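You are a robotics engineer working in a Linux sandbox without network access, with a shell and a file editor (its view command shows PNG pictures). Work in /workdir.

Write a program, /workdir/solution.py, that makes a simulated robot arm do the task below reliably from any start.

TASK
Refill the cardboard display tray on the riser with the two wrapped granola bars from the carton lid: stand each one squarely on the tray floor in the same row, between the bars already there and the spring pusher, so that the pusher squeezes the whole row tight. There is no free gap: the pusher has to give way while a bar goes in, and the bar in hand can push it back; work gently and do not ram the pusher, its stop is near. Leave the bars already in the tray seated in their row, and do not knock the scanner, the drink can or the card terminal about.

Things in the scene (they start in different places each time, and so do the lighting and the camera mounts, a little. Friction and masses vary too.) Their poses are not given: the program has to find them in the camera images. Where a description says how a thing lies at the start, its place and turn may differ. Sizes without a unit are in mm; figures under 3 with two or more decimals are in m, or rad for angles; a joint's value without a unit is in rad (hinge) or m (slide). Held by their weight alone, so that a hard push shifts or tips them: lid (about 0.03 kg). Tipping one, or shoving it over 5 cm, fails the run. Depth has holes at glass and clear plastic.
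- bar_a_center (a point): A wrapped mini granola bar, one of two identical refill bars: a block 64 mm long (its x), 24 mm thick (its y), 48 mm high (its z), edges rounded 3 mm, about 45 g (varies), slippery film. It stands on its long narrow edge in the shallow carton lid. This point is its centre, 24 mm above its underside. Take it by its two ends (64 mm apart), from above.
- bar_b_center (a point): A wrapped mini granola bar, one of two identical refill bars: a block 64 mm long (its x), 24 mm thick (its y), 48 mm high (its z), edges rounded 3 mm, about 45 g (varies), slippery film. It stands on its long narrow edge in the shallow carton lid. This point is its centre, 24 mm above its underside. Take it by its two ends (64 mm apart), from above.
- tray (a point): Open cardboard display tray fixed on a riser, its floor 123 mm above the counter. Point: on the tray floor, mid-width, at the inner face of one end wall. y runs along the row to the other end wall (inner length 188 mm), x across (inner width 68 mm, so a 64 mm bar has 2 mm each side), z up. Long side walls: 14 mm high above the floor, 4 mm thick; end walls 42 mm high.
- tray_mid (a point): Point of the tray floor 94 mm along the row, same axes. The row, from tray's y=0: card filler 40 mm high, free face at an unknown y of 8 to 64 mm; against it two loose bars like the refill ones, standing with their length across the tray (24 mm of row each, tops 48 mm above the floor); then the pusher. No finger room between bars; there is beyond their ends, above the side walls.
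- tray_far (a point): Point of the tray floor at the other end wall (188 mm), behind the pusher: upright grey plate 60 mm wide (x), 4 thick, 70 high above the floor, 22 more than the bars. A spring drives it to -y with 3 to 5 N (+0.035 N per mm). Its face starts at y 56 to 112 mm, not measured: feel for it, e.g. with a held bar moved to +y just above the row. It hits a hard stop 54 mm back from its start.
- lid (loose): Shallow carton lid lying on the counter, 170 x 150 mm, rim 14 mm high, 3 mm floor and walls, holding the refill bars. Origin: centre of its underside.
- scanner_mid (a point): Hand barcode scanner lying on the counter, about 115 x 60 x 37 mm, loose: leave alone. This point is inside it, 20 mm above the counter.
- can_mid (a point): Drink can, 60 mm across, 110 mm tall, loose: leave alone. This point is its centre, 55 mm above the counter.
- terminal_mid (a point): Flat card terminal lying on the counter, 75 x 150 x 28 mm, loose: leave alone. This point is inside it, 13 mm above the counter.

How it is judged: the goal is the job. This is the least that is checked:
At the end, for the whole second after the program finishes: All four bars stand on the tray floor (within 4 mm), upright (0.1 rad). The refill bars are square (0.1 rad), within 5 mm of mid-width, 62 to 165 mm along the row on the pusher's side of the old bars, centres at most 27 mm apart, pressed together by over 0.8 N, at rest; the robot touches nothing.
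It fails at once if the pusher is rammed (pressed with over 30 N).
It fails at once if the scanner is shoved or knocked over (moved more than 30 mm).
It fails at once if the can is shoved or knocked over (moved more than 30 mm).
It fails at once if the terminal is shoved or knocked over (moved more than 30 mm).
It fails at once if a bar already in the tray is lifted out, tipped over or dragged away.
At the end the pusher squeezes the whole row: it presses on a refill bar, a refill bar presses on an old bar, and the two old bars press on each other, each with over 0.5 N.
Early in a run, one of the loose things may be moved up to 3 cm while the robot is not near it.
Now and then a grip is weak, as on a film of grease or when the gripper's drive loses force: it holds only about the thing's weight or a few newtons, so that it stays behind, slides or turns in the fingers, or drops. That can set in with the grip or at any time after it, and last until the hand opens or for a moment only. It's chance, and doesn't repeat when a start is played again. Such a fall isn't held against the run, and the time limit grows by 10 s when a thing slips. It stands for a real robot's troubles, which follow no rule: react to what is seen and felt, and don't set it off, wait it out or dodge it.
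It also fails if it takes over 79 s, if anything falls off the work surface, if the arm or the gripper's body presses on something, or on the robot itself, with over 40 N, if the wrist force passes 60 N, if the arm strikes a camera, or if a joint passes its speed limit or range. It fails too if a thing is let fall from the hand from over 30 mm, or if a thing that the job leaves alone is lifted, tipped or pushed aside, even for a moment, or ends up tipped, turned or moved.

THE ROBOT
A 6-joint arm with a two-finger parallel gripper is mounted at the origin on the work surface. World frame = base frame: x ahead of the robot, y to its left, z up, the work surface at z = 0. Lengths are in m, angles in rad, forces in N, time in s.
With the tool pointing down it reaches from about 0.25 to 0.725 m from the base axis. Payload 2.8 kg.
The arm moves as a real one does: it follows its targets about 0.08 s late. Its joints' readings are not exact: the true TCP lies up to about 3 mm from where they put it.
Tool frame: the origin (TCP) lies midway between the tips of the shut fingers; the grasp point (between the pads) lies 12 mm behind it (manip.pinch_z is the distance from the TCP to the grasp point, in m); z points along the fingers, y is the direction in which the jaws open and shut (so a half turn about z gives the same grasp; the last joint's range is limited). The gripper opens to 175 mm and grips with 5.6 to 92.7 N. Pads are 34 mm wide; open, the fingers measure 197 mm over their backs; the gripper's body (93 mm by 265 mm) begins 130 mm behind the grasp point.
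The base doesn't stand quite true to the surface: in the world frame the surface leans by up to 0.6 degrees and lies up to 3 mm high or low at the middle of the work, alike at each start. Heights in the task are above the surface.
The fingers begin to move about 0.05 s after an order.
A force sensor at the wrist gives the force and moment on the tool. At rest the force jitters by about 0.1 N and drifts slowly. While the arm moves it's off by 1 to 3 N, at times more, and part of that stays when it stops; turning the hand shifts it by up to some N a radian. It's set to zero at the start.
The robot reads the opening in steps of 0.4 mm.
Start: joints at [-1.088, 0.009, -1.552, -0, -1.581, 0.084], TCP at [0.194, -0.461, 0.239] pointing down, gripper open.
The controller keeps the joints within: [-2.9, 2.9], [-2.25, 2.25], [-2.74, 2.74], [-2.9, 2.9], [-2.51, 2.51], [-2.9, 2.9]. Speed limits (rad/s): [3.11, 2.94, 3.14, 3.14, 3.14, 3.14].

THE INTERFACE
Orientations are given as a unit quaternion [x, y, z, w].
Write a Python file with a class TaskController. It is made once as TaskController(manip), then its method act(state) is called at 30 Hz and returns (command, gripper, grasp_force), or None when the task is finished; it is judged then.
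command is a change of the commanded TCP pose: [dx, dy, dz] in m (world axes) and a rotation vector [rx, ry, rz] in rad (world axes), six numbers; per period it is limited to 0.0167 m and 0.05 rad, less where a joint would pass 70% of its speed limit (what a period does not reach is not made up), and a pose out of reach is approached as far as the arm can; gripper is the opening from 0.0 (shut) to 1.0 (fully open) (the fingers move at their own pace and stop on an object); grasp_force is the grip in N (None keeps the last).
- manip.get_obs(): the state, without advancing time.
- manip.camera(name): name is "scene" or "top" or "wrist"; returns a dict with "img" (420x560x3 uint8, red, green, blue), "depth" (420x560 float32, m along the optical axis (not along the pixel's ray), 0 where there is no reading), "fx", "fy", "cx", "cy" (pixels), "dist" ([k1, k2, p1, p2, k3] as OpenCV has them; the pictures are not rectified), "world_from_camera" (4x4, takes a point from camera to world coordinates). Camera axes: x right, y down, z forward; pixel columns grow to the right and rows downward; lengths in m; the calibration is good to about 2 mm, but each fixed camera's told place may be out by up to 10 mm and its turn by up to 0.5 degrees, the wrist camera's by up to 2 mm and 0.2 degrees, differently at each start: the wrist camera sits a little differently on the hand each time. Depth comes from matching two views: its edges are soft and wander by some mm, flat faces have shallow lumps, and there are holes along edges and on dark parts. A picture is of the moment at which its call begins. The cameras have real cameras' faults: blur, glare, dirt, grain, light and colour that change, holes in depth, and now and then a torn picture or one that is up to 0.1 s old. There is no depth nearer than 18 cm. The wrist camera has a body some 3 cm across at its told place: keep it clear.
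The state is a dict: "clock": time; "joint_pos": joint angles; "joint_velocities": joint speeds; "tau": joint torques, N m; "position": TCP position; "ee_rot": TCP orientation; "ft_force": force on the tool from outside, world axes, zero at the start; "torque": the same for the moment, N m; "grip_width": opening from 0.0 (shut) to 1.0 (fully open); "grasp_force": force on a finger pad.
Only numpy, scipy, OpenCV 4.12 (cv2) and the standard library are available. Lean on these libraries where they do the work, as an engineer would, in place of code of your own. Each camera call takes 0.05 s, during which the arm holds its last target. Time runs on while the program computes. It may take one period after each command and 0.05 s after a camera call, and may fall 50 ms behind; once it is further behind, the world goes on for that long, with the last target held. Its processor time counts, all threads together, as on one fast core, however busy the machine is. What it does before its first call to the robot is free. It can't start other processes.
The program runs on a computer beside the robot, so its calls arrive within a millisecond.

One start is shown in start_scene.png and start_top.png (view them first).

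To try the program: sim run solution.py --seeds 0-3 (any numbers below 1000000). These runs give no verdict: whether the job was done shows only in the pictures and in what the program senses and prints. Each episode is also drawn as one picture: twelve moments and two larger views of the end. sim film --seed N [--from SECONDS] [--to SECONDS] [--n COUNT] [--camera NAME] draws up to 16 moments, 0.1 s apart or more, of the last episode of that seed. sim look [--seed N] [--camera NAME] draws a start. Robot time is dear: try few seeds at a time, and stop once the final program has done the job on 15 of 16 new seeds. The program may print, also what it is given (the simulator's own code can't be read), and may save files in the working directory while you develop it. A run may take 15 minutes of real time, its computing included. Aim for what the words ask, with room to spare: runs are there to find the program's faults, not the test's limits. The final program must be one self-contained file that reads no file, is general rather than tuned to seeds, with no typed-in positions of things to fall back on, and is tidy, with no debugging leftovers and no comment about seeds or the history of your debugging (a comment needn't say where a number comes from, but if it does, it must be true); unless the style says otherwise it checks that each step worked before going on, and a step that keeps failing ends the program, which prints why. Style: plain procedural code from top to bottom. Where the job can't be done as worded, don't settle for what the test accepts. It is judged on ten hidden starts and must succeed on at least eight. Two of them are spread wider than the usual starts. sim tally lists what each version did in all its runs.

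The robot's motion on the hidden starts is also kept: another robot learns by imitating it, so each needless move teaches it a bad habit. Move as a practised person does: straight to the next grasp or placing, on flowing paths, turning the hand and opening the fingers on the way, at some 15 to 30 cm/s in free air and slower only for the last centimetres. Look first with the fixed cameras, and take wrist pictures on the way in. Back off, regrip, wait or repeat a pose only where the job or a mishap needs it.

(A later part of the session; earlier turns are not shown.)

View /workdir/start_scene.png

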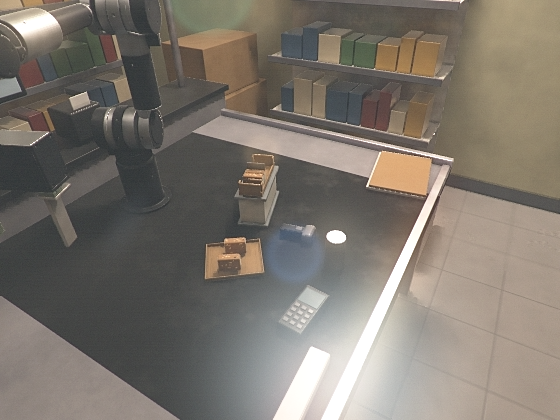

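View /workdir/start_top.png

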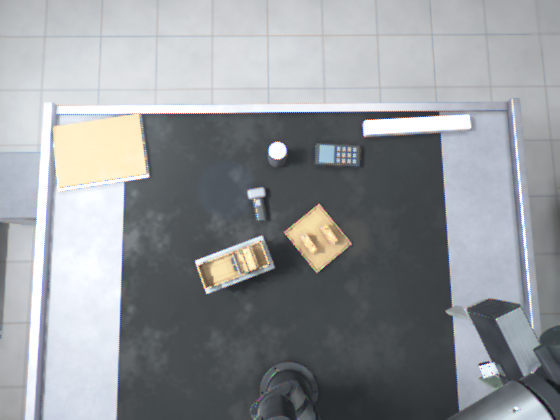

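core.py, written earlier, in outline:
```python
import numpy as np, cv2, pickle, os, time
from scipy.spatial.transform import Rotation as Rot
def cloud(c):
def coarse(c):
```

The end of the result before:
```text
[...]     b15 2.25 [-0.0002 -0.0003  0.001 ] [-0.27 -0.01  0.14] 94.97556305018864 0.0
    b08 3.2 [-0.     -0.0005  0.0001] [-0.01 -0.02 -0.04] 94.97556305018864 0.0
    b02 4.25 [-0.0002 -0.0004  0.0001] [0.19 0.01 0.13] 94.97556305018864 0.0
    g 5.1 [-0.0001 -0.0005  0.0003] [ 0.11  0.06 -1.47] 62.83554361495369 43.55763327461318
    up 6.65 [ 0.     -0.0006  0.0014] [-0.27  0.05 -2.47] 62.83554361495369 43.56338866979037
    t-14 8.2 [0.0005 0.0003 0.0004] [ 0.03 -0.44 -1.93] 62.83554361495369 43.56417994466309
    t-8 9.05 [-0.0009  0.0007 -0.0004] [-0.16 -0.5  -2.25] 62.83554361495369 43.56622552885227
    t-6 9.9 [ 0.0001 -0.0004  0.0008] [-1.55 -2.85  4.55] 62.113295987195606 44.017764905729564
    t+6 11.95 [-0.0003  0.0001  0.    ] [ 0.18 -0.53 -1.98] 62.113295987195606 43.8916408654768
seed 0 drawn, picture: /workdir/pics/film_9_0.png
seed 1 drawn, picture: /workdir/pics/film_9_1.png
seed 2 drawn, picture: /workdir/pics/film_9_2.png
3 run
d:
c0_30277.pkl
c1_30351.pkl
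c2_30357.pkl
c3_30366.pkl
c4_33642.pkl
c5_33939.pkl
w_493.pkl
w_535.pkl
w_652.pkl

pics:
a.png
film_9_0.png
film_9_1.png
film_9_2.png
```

```bash
cd /workdir; cat > v2.py <<'E'
from core import *
import sys
pics,log=pickle.load(open(sys.argv[1],'rb'))
o=[]
for n in sys.argv[2:]:
    c,st=pics[n];P,ok=cloud(c)
    z=cv2.applyColorMap(np.clip((P[...,2]+.02)/.27*255,0,255).astype(np.uint8),cv2.COLORMAP_TURBO);z[~ok]=0
    o.append(np.vstack([c['img'][...,::-1],z]))
cv2.imwrite('pics/a.png',np.hstack(o))
E
python3 v2.py d/w_652.pkl b15 b08 g; cp pics/a.png pics/b.png; python3 v2.py d/w_652.pkl t-14 t-6 t+6
```

View /workdir/pics/b.png

View /workdir/pics/a.png

View /workdir/pics/film_9_0.png

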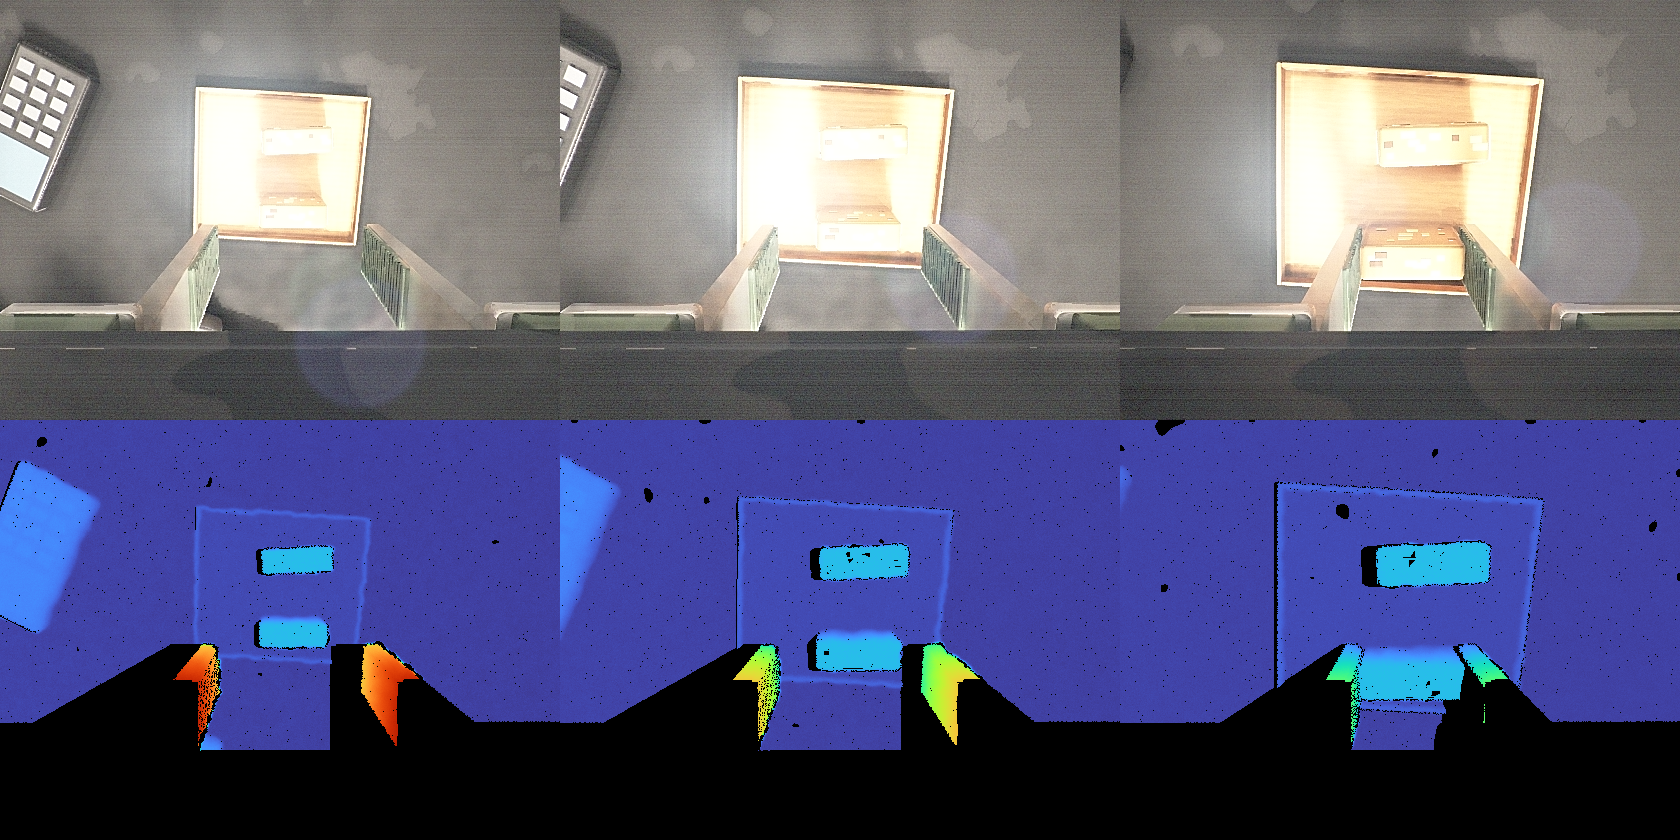

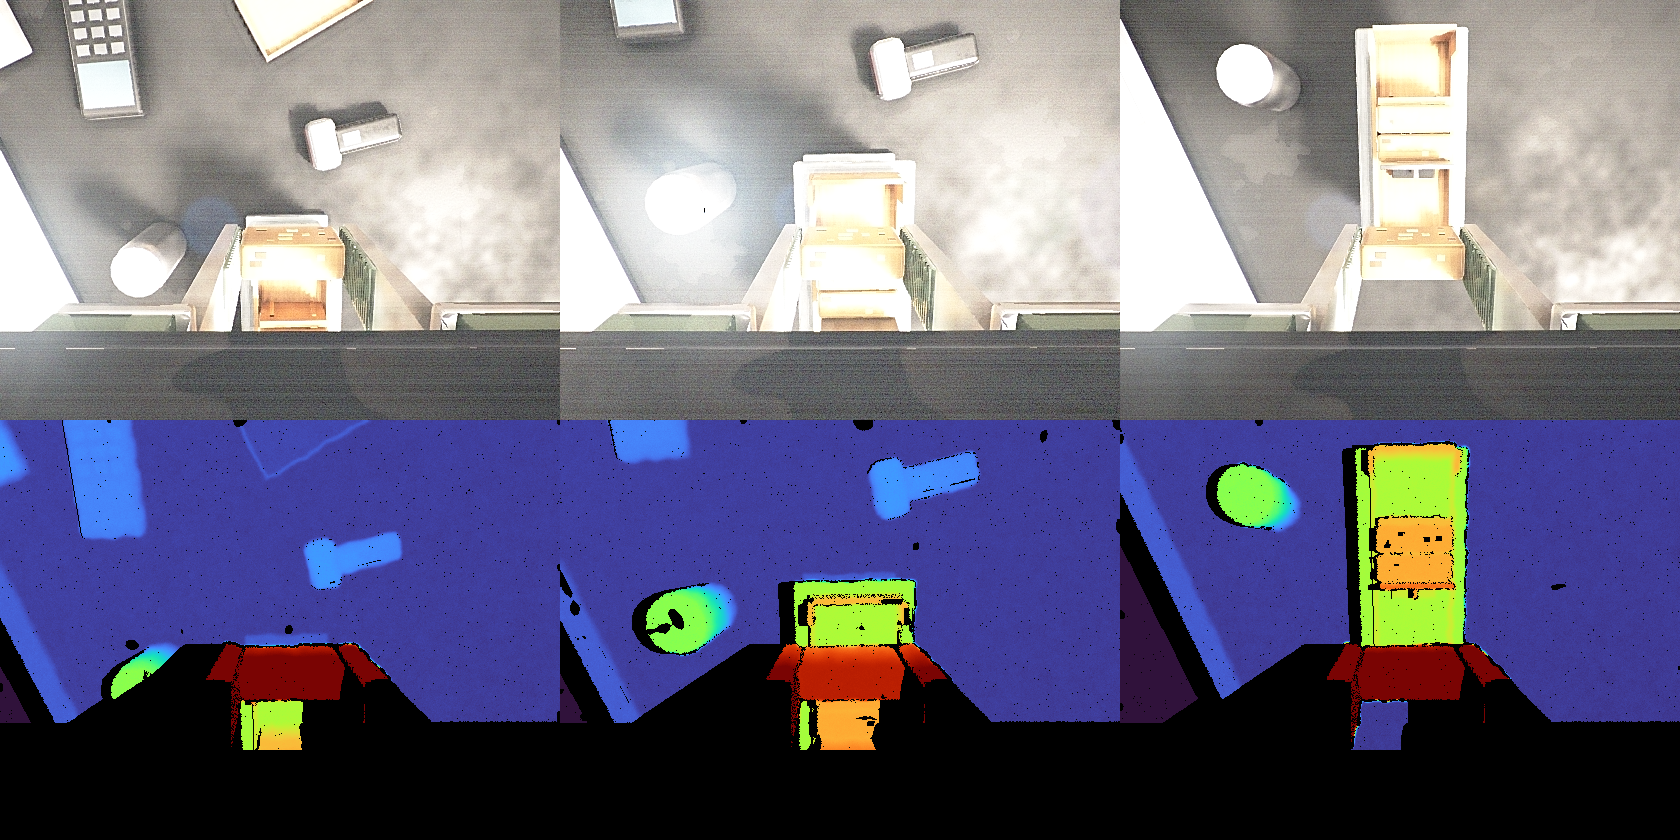

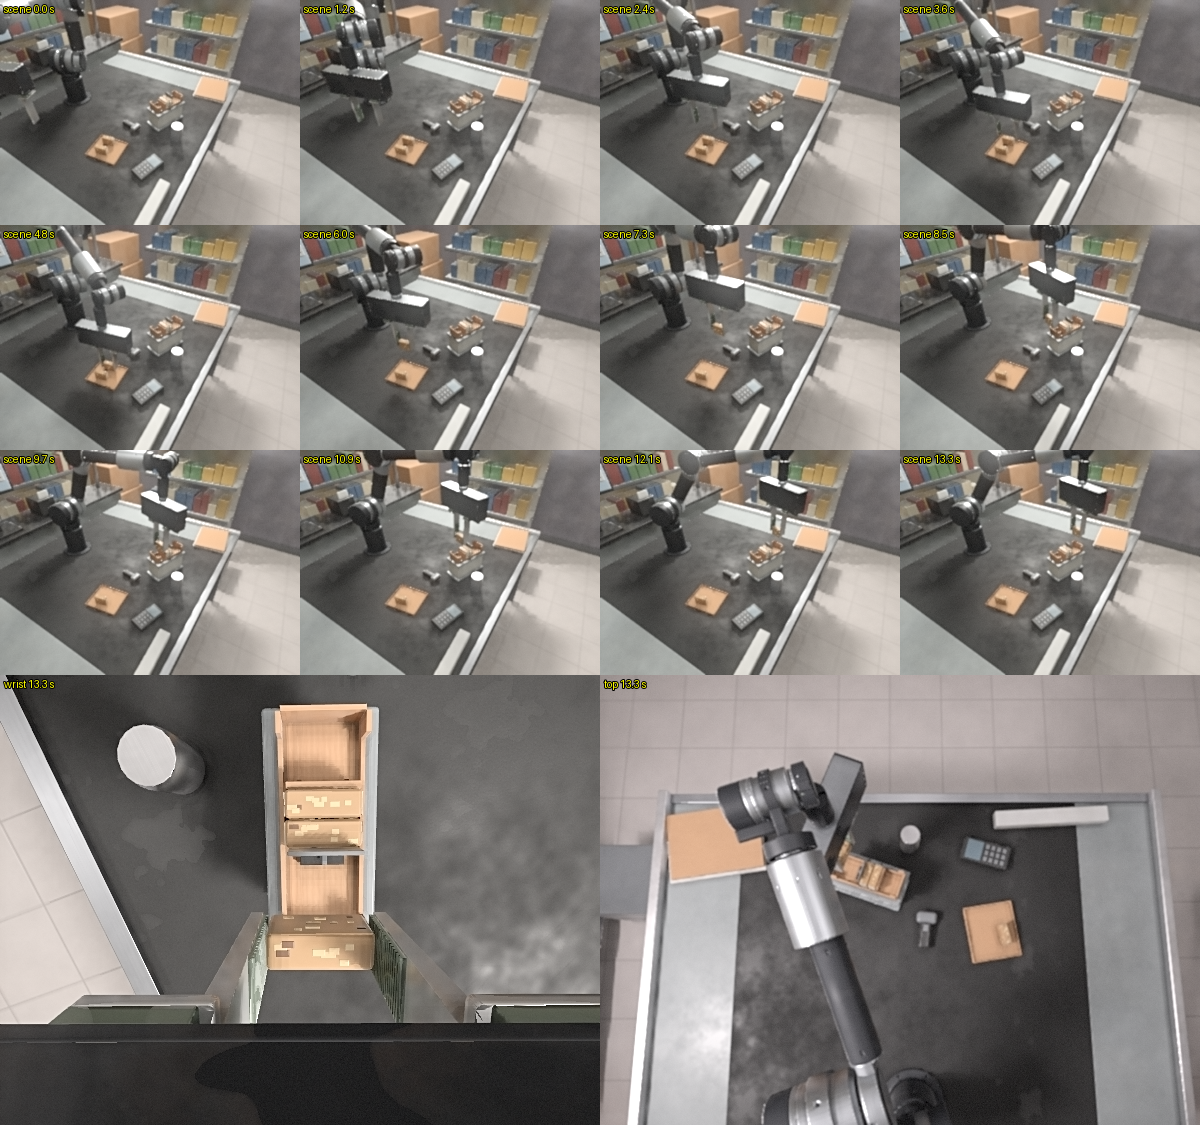

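```bash
cd /workdir; cat > v3.py <<'E'
from core import *
def scat(a,b,ra,rb,s=5000,col=None):
    im=np.full((int((rb[1]-rb[0])*s),int((ra[1]-ra[0])*s),3),255,np.uint8)
    for g in np.arange(-.5,.8,.01):
        cv2.line(im,(int((g-ra[0])*s),0),(int((g-ra[0])*s),9999),(220,220,220) if abs(g)>1e-6 else (0,0,255));cv2.line(im,(0,int((rb[1]-g)*s)),(9999,int((rb[1]-g)*s)),(220,220,220) if abs(g)>1e-6 else (0,0,255))
    u=((a-ra[0])*s).astype(int);v=((rb[1]-b)*s).astype(int);k=(u>=0)&(v>=0)&(u<im.shape[1]-1)&(v<im.shape[0]-1)
    for du in(0,1):
      for dv in (0,1): im[v[k]+dv,u[k]+du]=0 if col is None else col[k]
    return im
def cm(z,a,b): return cv2.applyColorMap(np.clip((z-a)/(b-a)*255,0,255).astype(np.uint8)[:,None],cv2.COLORMAP_TURBO)[:,0]
if __name__=='__main__':
  rows=[]
  for f in['d/w_652.pkl','d/w_535.pkl']:
    pics,log=pickle.load(open(f,'rb'))
    c,st=pics['t+6'];P,ok=cloud(c);R=Rot.from_quat(st['ee_rot']).as_matrix()
    Q=(P[ok]-st['position'])@R
    k=(abs(Q[:,1])<.025);k2=abs(Q[:,1])>.033;k3=Q[:,2]<.03
    rows.append(np.hstack([scat(Q[k,0],-Q[k,2],(-.04,.04),(-.03,.07)),scat(Q[k2,0],-Q[k2,2],(-.04,.04),(-.03,.07)),scat(Q[k3,1],-Q[k3,2],(-.06,.06),(-.03,.07)),scat(Q[k3,1],Q[k3,0],(-.06,.06),(-.05,.05),col=cm(-Q[k3,2],-.03,.07))]))
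  cv2.imwrite('pics/a.png',np.vstack(rows))
  rows=[]
  for f in['d/w_652.pkl','d/w_535.pkl']:
    pics,log=pickle.load(open(f,'rb'))
    c,st=pics['t+6'];P,ok=cloud(c);R=Rot.from_quat(st['ee_rot']).as_matrix()
    Q=(P[ok]-st['position'])@R;z=P[ok][:,2];k=(z>.08)&(z<.21)&(abs(Q[:,1])<.07)
    k2=k&(abs(Q[:,1])<.022)
    rows.append(np.vstack([scat(-Q[k,0],Q[k,1],(-.2,.04),(-.06,.06),4000,cm(z[k],.11,.2)),scat(-Q[k,0],Q[k,1],(-.2,.04),(-.06,.06),4000,c['img'][ok][k][:,::-1]),scat(-Q[k2,0],z[k2],(-.2,.04),(.11,.21),4000)]))
  cv2.imwrite('pics/b.png',np.hstack(rows))
  for st,p in log[125:330:2]:
    print('%.2f'%st['clock'],(p*1000).round(1),((st['position']-p)*1000).round(1),st['ft_force'].round(1),round(st['grip_width']*175,1),round(st['grasp_force'],1))
E
sed -i "s/for st,p in log/for st,p in pickle.load(open('d\/w_652.pkl','rb'))[1]/" v3.py; python3 v3.py
```

View /workdir/pics/a.png

View /workdir/pics/b.png

```text
4.37 [ 480.7 -211.1   21. ] [-0.2 -0.2  0. ] [ 0.2  0.3 -0.2] 93.9 0.0
4.43 [ 480.7 -211.1   21. ] [-0.2 -0.2  0. ] [ 0.1  0.3 -0.1] 83.1 0.0
4.50 [ 480.7 -211.1   21. ] [-0.2 -0.2  0. ] [ 0.  -0.2 -0. ] 67.5 0.0
4.57 [ 480.7 -211.1   21. ] [-0.2 -0.2  0. ] [ 0.5  0.2 -0.5] 63.9 45.0
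4.63 [ 480.7 -211.1   21. ] [-0.2 -0.2  0. ] [ 0.3  0.3 -0.3] 63.9 45.0
4.70 [ 480.7 -211.1   21. ] [-0.2 -0.2  0. ] [ 0.2  0.3 -0.3] 63.9 45.0
4.77 [ 480.7 -211.1   21. ] [-0.2 -0.2  0. ] [ 0.2  0.2 -0.4] 63.9 45.0
4.83 [ 480.7 -211.1   21. ] [-0.2 -0.2  0. ] [ 0.2  0.2 -0.3] 63.9 45.0
4.90 [ 480.7 -211.1   21. ] [-0.2 -0.2  0. ] [ 0.3  0.3 -0.4] 63.9 45.0
4.97 [ 480.7 -211.1   21. ] [-0.2 -0.2  0. ] [ 0.3  0.2 -0.3] 63.9 45.0
5.03 [ 480.7 -211.1   21. ] [-0.2 -0.2  0.1] [ 0.2  0.2 -0.6] 63.9 45.0
5.10 [ 480.7 -211.1   21. ] [-0.  -0.2  0.2] [-0.   0.2 -0.8] 63.9 45.0
5.22 [ 480.7 -211.1   21.3] [ 0.  -0.2  0.2] [ 0.2 -0.  -0.4] 63.9 45.0
5.28 [ 480.7 -211.1   23. ] [ 0.1 -0.3 -1.4] [ 0.2 -0.1 -1. ] 63.9 45.0
5.35 [ 480.7 -211.1   27.2] [ 0.3 -0.3 -4.8] [ 0.9 -0.  -1.3] 63.9 45.0
5.42 [ 480.7 -211.1   34.6] [-0.6 -0.  -8.9] [-0.4  0.5 -3.4] 63.9 45.0
5.48 [ 480.7 -211.1   45.2] [ -1.1   0.2 -12.6] [-0.4 -0.8 -2.5] 63.9 45.0
5.55 [ 480.7 -211.1   59. ] [ -0.8   0.  -15.7] [ 0.1  0.6 -0.7] 63.9 45.0
5.62 [ 480.7 -211.1   75.6] [ -0.4  -0.1 -18.5] [-0.4  0.7 -1.8] 63.9 45.0
5.68 [ 480.7 -211.1   94.4] [ -0.2  -0.2 -20.8] [ 1.   0.9 -0.6] 63.9 45.0
5.75 [ 480.7 -211.1  114.8] [ -0.   -0.2 -22.4] [ 0.5 -1.1 -0.7] 63.9 45.0
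5.82 [ 480.7 -211.1  135.8] [  0.2  -0.3 -22.9] [ 0.3 -1.3 -0.5] 63.9 45.0
5.88 [ 480.7 -211.1  156.5] [  0.5  -0.4 -22.4] [ 0.3 -1.6  1. ] 63.9 45.0
5.95 [ 480.7 -211.1  176.2] [  0.7  -0.5 -20.9] [ 2.1 -0.1  0.8] 63.9 45.0
6.02 [ 480.7 -211.1  194. ] [  0.9  -0.6 -18.6] [0.1 0.3 0.7] 63.9 45.0
6.08 [ 480.7 -211.1  209.3] [  1.1  -0.7 -15.6] [ 0.2  1.1 -0.1] 63.9 45.0
6.15 [ 480.7 -211.1  221.5] [  1.2  -0.7 -12.1] [-0.4  0.4  1.4] 63.9 45.0
6.22 [ 480.7 -211.1  230.5] [ 1.3 -0.7 -8.4] [-0.1 -2.   1.2] 63.9 45.0
6.28 [ 480.7 -211.1  236.2] [ 1.3 -0.7 -4.8] [-0.9 -0.2  0.7] 63.9 45.0
6.35 [ 480.7 -211.1  239.1] [ 1.1 -0.6 -1.6] [-0.1 -0.1  1. ] 63.9 45.0
6.42 [ 480.7 -211.1  240. ] [ 0.8 -0.5  0.7] [-0.4  0.1 -0.1] 63.9 45.0
6.48 [ 480.7 -211.1  240. ] [ 0.4 -0.4  1.6] [-0.1 -0.1 -0.2] 63.9 45.0
6.55 [ 480.7 -211.1  240. ] [ 0.2 -0.3  1.6] [-0.  -0.2 -0.6] 63.9 45.0
6.62 [ 480.7 -211.1  240. ] [ 0.1 -0.3  1.5] [ 0.1  0.1 -0.7] 63.9 45.0
6.73 [ 480.7 -211.   240. ] [ 0.  -0.3  1.3] [ 0.2 -0.  -0.6] 63.9 45.0
6.80 [ 481.2 -210.2  240. ] [-0.5 -1.1  1. ] [-0.1  0.  -0.8] 63.9 45.0
6.87 [ 482.8 -207.5  240. ] [-1.9 -3.4  0.7] [-0.4 -0.5 -0.4] 63.9 45.0
6.93 [ 486.1 -202.2  240. ] [-3.7 -6.6  0.7] [-0.7 -1.1 -0.1] 63.9 45.0
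7.00 [ 491.1 -193.8  240. ] [ -5.8 -10.2   0.7] [-0.7 -1.4 -0.5] 63.9 45.0
7.07 [ 498.  -182.3  240. ] [ -7.9 -13.8   0.8] [-1.2 -1.7 -0. ] 63.9 45.0
7.13 [ 506.6 -168.   240. ] [ -9.9 -17.1   0.9] [-1.4 -1.   0.9] 63.9 45.0
7.20 [ 516.6 -151.3  240. ] [-11.5 -19.9   1. ] [-1.1 -1.4 -0.2] 63.9 45.0
7.27 [ 527.7 -132.9  240. ] [-12.7 -21.9   1.1] [-1.   0.1 -1. ] 63.9 45.0
7.33 [ 539.4 -113.4  240. ] [-13.3 -23.    1.2] [ 1.1 -1.6 -0.8] 63.9 45.0
7.40 [551.2 -93.7 240. ] [-13.4 -23.1   1.2] [-0.1  0.3  1.3] 63.9 45.0
7.47 [562.6 -74.7 240. ] [-12.9 -22.2   1.2] [-0.4  1.5 -0.7] 63.9 45.0
7.53 [573.2 -57.  240. ] [-11.9 -20.4   1.1] [ 1.3  1.2 -0.9] 63.9 45.0
7.60 [582.6 -41.5 240. ] [-10.5 -17.8   0.9] [ 1.3  0.9 -1.8] 63.9 45.0
7.67 [590.4 -28.5 240. ] [ -8.7 -14.6   0.6] [ 0.1  0.9 -1.9] 63.9 45.0
7.73 [596.3 -18.6 240. ] [ -6.6 -11.    0.3] [ 1.   2.1 -0.5] 63.9 45.0
7.80 [600.4 -11.7 240. ] [-4.5 -7.4  0. ] [ 2.   1.6 -0.5] 63.9 45.0
7.87 [602.8  -7.8 240. ] [-2.5 -4.  -0.2] [2.1 0.9 0. ] 63.9 45.0
7.93 [603.8  -6.1 240. ] [-0.9 -1.3 -0.3] [ 1.6  1.8 -0.4] 63.9 45.0
8.00 [604.   -5.9 240. ] [-0.1  0.1 -0.2] [ 1.  -0.1 -0.8] 63.9 45.0
8.07 [604.   -5.9 240. ] [-0.   0.2 -0. ] [ 0.8 -0.1 -0.4] 63.9 45.0
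8.13 [604.   -5.9 240. ] [-0.1  0.2 -0. ] [ 1.  -0.8 -0.9] 63.9 45.0
8.20 [604.   -5.9 240. ] [-0.1  0.2 -0. ] [ 1.  -0.6 -0.8] 63.9 45.0
8.32 [604.2  -5.2 239.8] [-0.3 -0.5  0.2] [ 1.  -0.5 -0.6] 63.9 45.0
8.38 [605.5  -1.6 238.5] [-1.6 -4.1  1.6] [ 0.6 -1.7 -0.8] 63.9 45.0
8.45 [608.3   5.9 235.8] [-3.7 -9.7  4.4] [-0.4 -2.8  0.4] 63.9 45.0
8.52 [612.2  16.4 232.1] [ -5.7 -13.9   6.6] [-0.9 -1.7  0.4] 63.9 45.0
8.58 [616.5  28.1 227.9] [ -5.7 -15.2   7.1] [ 0.8 -1.7 -1.2] 63.9 45.0
8.65 [620.3  38.6 224.2] [ -4.9 -13.2   5.9] [ 1.  -3.  -1.9] 63.9 45.0
8.72 [623.1  46.1 221.5] [-3.7 -8.8  3.6] [1.8 0.2 0.2] 63.9 45.0
8.78 [624.4  49.8 220.2] [-2.1 -3.6  1. ] [ 3.3  1.4 -1.5] 63.9 45.0
8.85 [624.7  50.4 220. ] [-0.8  0.4 -0.7] [ 0.9  1.5 -2.1] 63.9 45.0
8.92 [624.7  50.4 220. ] [-0.4  1.2 -0.8] [ 0.7 -1.2  0. ] 63.9 45.0
8.98 [624.7  50.4 220. ] [-0.4  1.3 -0.8] [ 0.8 -0.5 -0.3] 63.9 45.0
9.05 [624.7  50.4 220. ] [-0.4  1.3 -0.8] [ 0.8 -0.9 -0.5] 63.9 45.0
9.17 [624.8  50.6 219.8] [-0.2  0.8 -0.5] [ 1.  -0.7 -0.7] 63.9 45.0
9.23 [625.2  51.8 218.5] [-0.4 -0.6  0.9] [ 0.5 -1.  -0.4] 63.9 45.0
9.30 [626.1  54.4 215.8] [-0.5 -3.   3.6] [ 0.6 -0.8 -0.6] 63.9 45.0
9.37 [627.4  57.9 212.1] [-0.1 -5.7  7.2] [ 0.8 -1.6  0.3] 63.9 45.0
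9.43 [628.8  61.7 207.9] [ 0.4 -6.7  9.3] [ 0.8 -0.9  1.2] 63.9 45.0
9.50 [630.1  65.2 204.2] [ 0.4 -6.1  8.5] [ 0.7 -0.7 -0.1] 63.9 45.0
9.57 [631.1  67.8 201.5] [ 0.1 -4.4  5.9] [ 1.5 -0.7 -1. ] 63.9 45.0
9.63 [631.5  69.  200.2] [-0.  -2.3  2.9] [ 2.1 -0.5 -1.2] 63.9 45.0
9.70 [631.6  69.2 200. ] [ 0.1 -0.7  0.8] [ 1.2 -0.2 -1.6] 63.9 45.0
9.77 [631.6  69.2 200. ] [ 0.1 -0.2  0.4] [ 0.9 -0.6 -0.9] 63.9 45.0
9.83 [631.6  69.2 200. ] [ 0.2 -0.2  0.4] [ 1.  -1.  -0.5] 63.9 45.0
9.90 [631.6  69.2 200. ] [ 0.2 -0.2  0.4] [ 0.9 -0.9 -0.5] 63.9 45.0
10.02 [631.6  69.2 200.6] [ 0.1 -0.2 -0.2] [ 0.9 -1.  -0.5] 63.9 45.0
10.08 [631.6  69.2 203.8] [ 0.1 -0.2 -3.5] [ 1.  -0.9 -0.7] 63.9 45.0
10.15 [631.6  69.2 210.5] [ 0.1 -0.2 -8.6] [ 1.4  0.  -3.3] 63.9 45.0
10.22 [631.6  69.2 219.8] [ -0.6  -0.3 -11.9] [-0.4 -0.2 -2.8] 63.9 45.0
10.28 [631.6  69.2 230.2] [ -0.2  -0.3 -12.1] [ 0.1 -1.4 -1.9] 63.9 45.0
10.35 [631.6  69.2 239.5] [ 0.6 -0.1 -9.7] [ 0.9 -1.8 -1. ] 63.9 45.0
10.42 [631.6  69.2 246.2] [ 1.2 -0.  -5.8] [ 1.  -0.1  1.2] 63.9 45.0
10.48 [631.6  69.2 249.4] [ 1.4  0.  -1.7] [ 1.5 -0.6  1.2] 63.9 45.0
10.55 [631.6  69.2 250. ] [1.3 0.  1.2] [ 1.2 -0.7  1. ] 63.9 45.0
10.62 [631.6  69.2 250. ] [ 0.8 -0.1  1.4] [ 1.  -1.  -0.6] 63.9 45.0
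10.68 [631.6  69.2 250. ] [ 0.6 -0.1  1. ] [ 1.2 -0.7 -0.6] 63.9 45.0
10.75 [631.6  69.2 250. ] [ 0.5 -0.1  0.8] [ 0.9 -0.7 -0.6] 63.9 45.0
10.82 [631.7  69.5 250. ] [ 0.3 -0.4  0.8] [ 0.9 -0.7 -0.6] 63.9 45.0
10.88 [632.4  71.3 250. ] [-0.5 -2.3  0.6] [ 1.  -0.9  0.1] 63.9 45.0
10.95 [634.   75.7 250. ] [-2.  -5.8  0.2] [ 0.9 -2.1 -1.2] 63.9 45.0
11.02 [636.6  82.9 250. ] [-3.3 -9.4  0.3] [ 0.8 -2.6 -0.6] 63.9 45.0
11.08 [640.3  92.8 250. ] [ -4.1 -12.5   0.8] [ 0.4 -2.8 -1.7] 63.9 45.0
11.15 [644.7 104.9 250. ] [ -4.8 -14.6   1. ] [-0.4 -1.6 -1.1] 63.9 45.0
11.22 [649.7 118.5 250. ] [ -5.3 -16.    1. ] [-0.6 -0.4 -2.3] 63.9 45.0
11.28 [654.9 132.5 250. ] [ -5.6 -16.4   0.8] [-0.2 -1.1 -0.4] 63.9 45.0
11.35 [659.9 146.1 250. ] [ -5.4 -15.6   0.6] [ 0.1 -1.  -0.2] 63.9 45.0
11.42 [664.3 158.2 250. ] [ -4.8 -13.7   0.3] [ 1.1 -1.8 -2.5] 63.9 45.0
```

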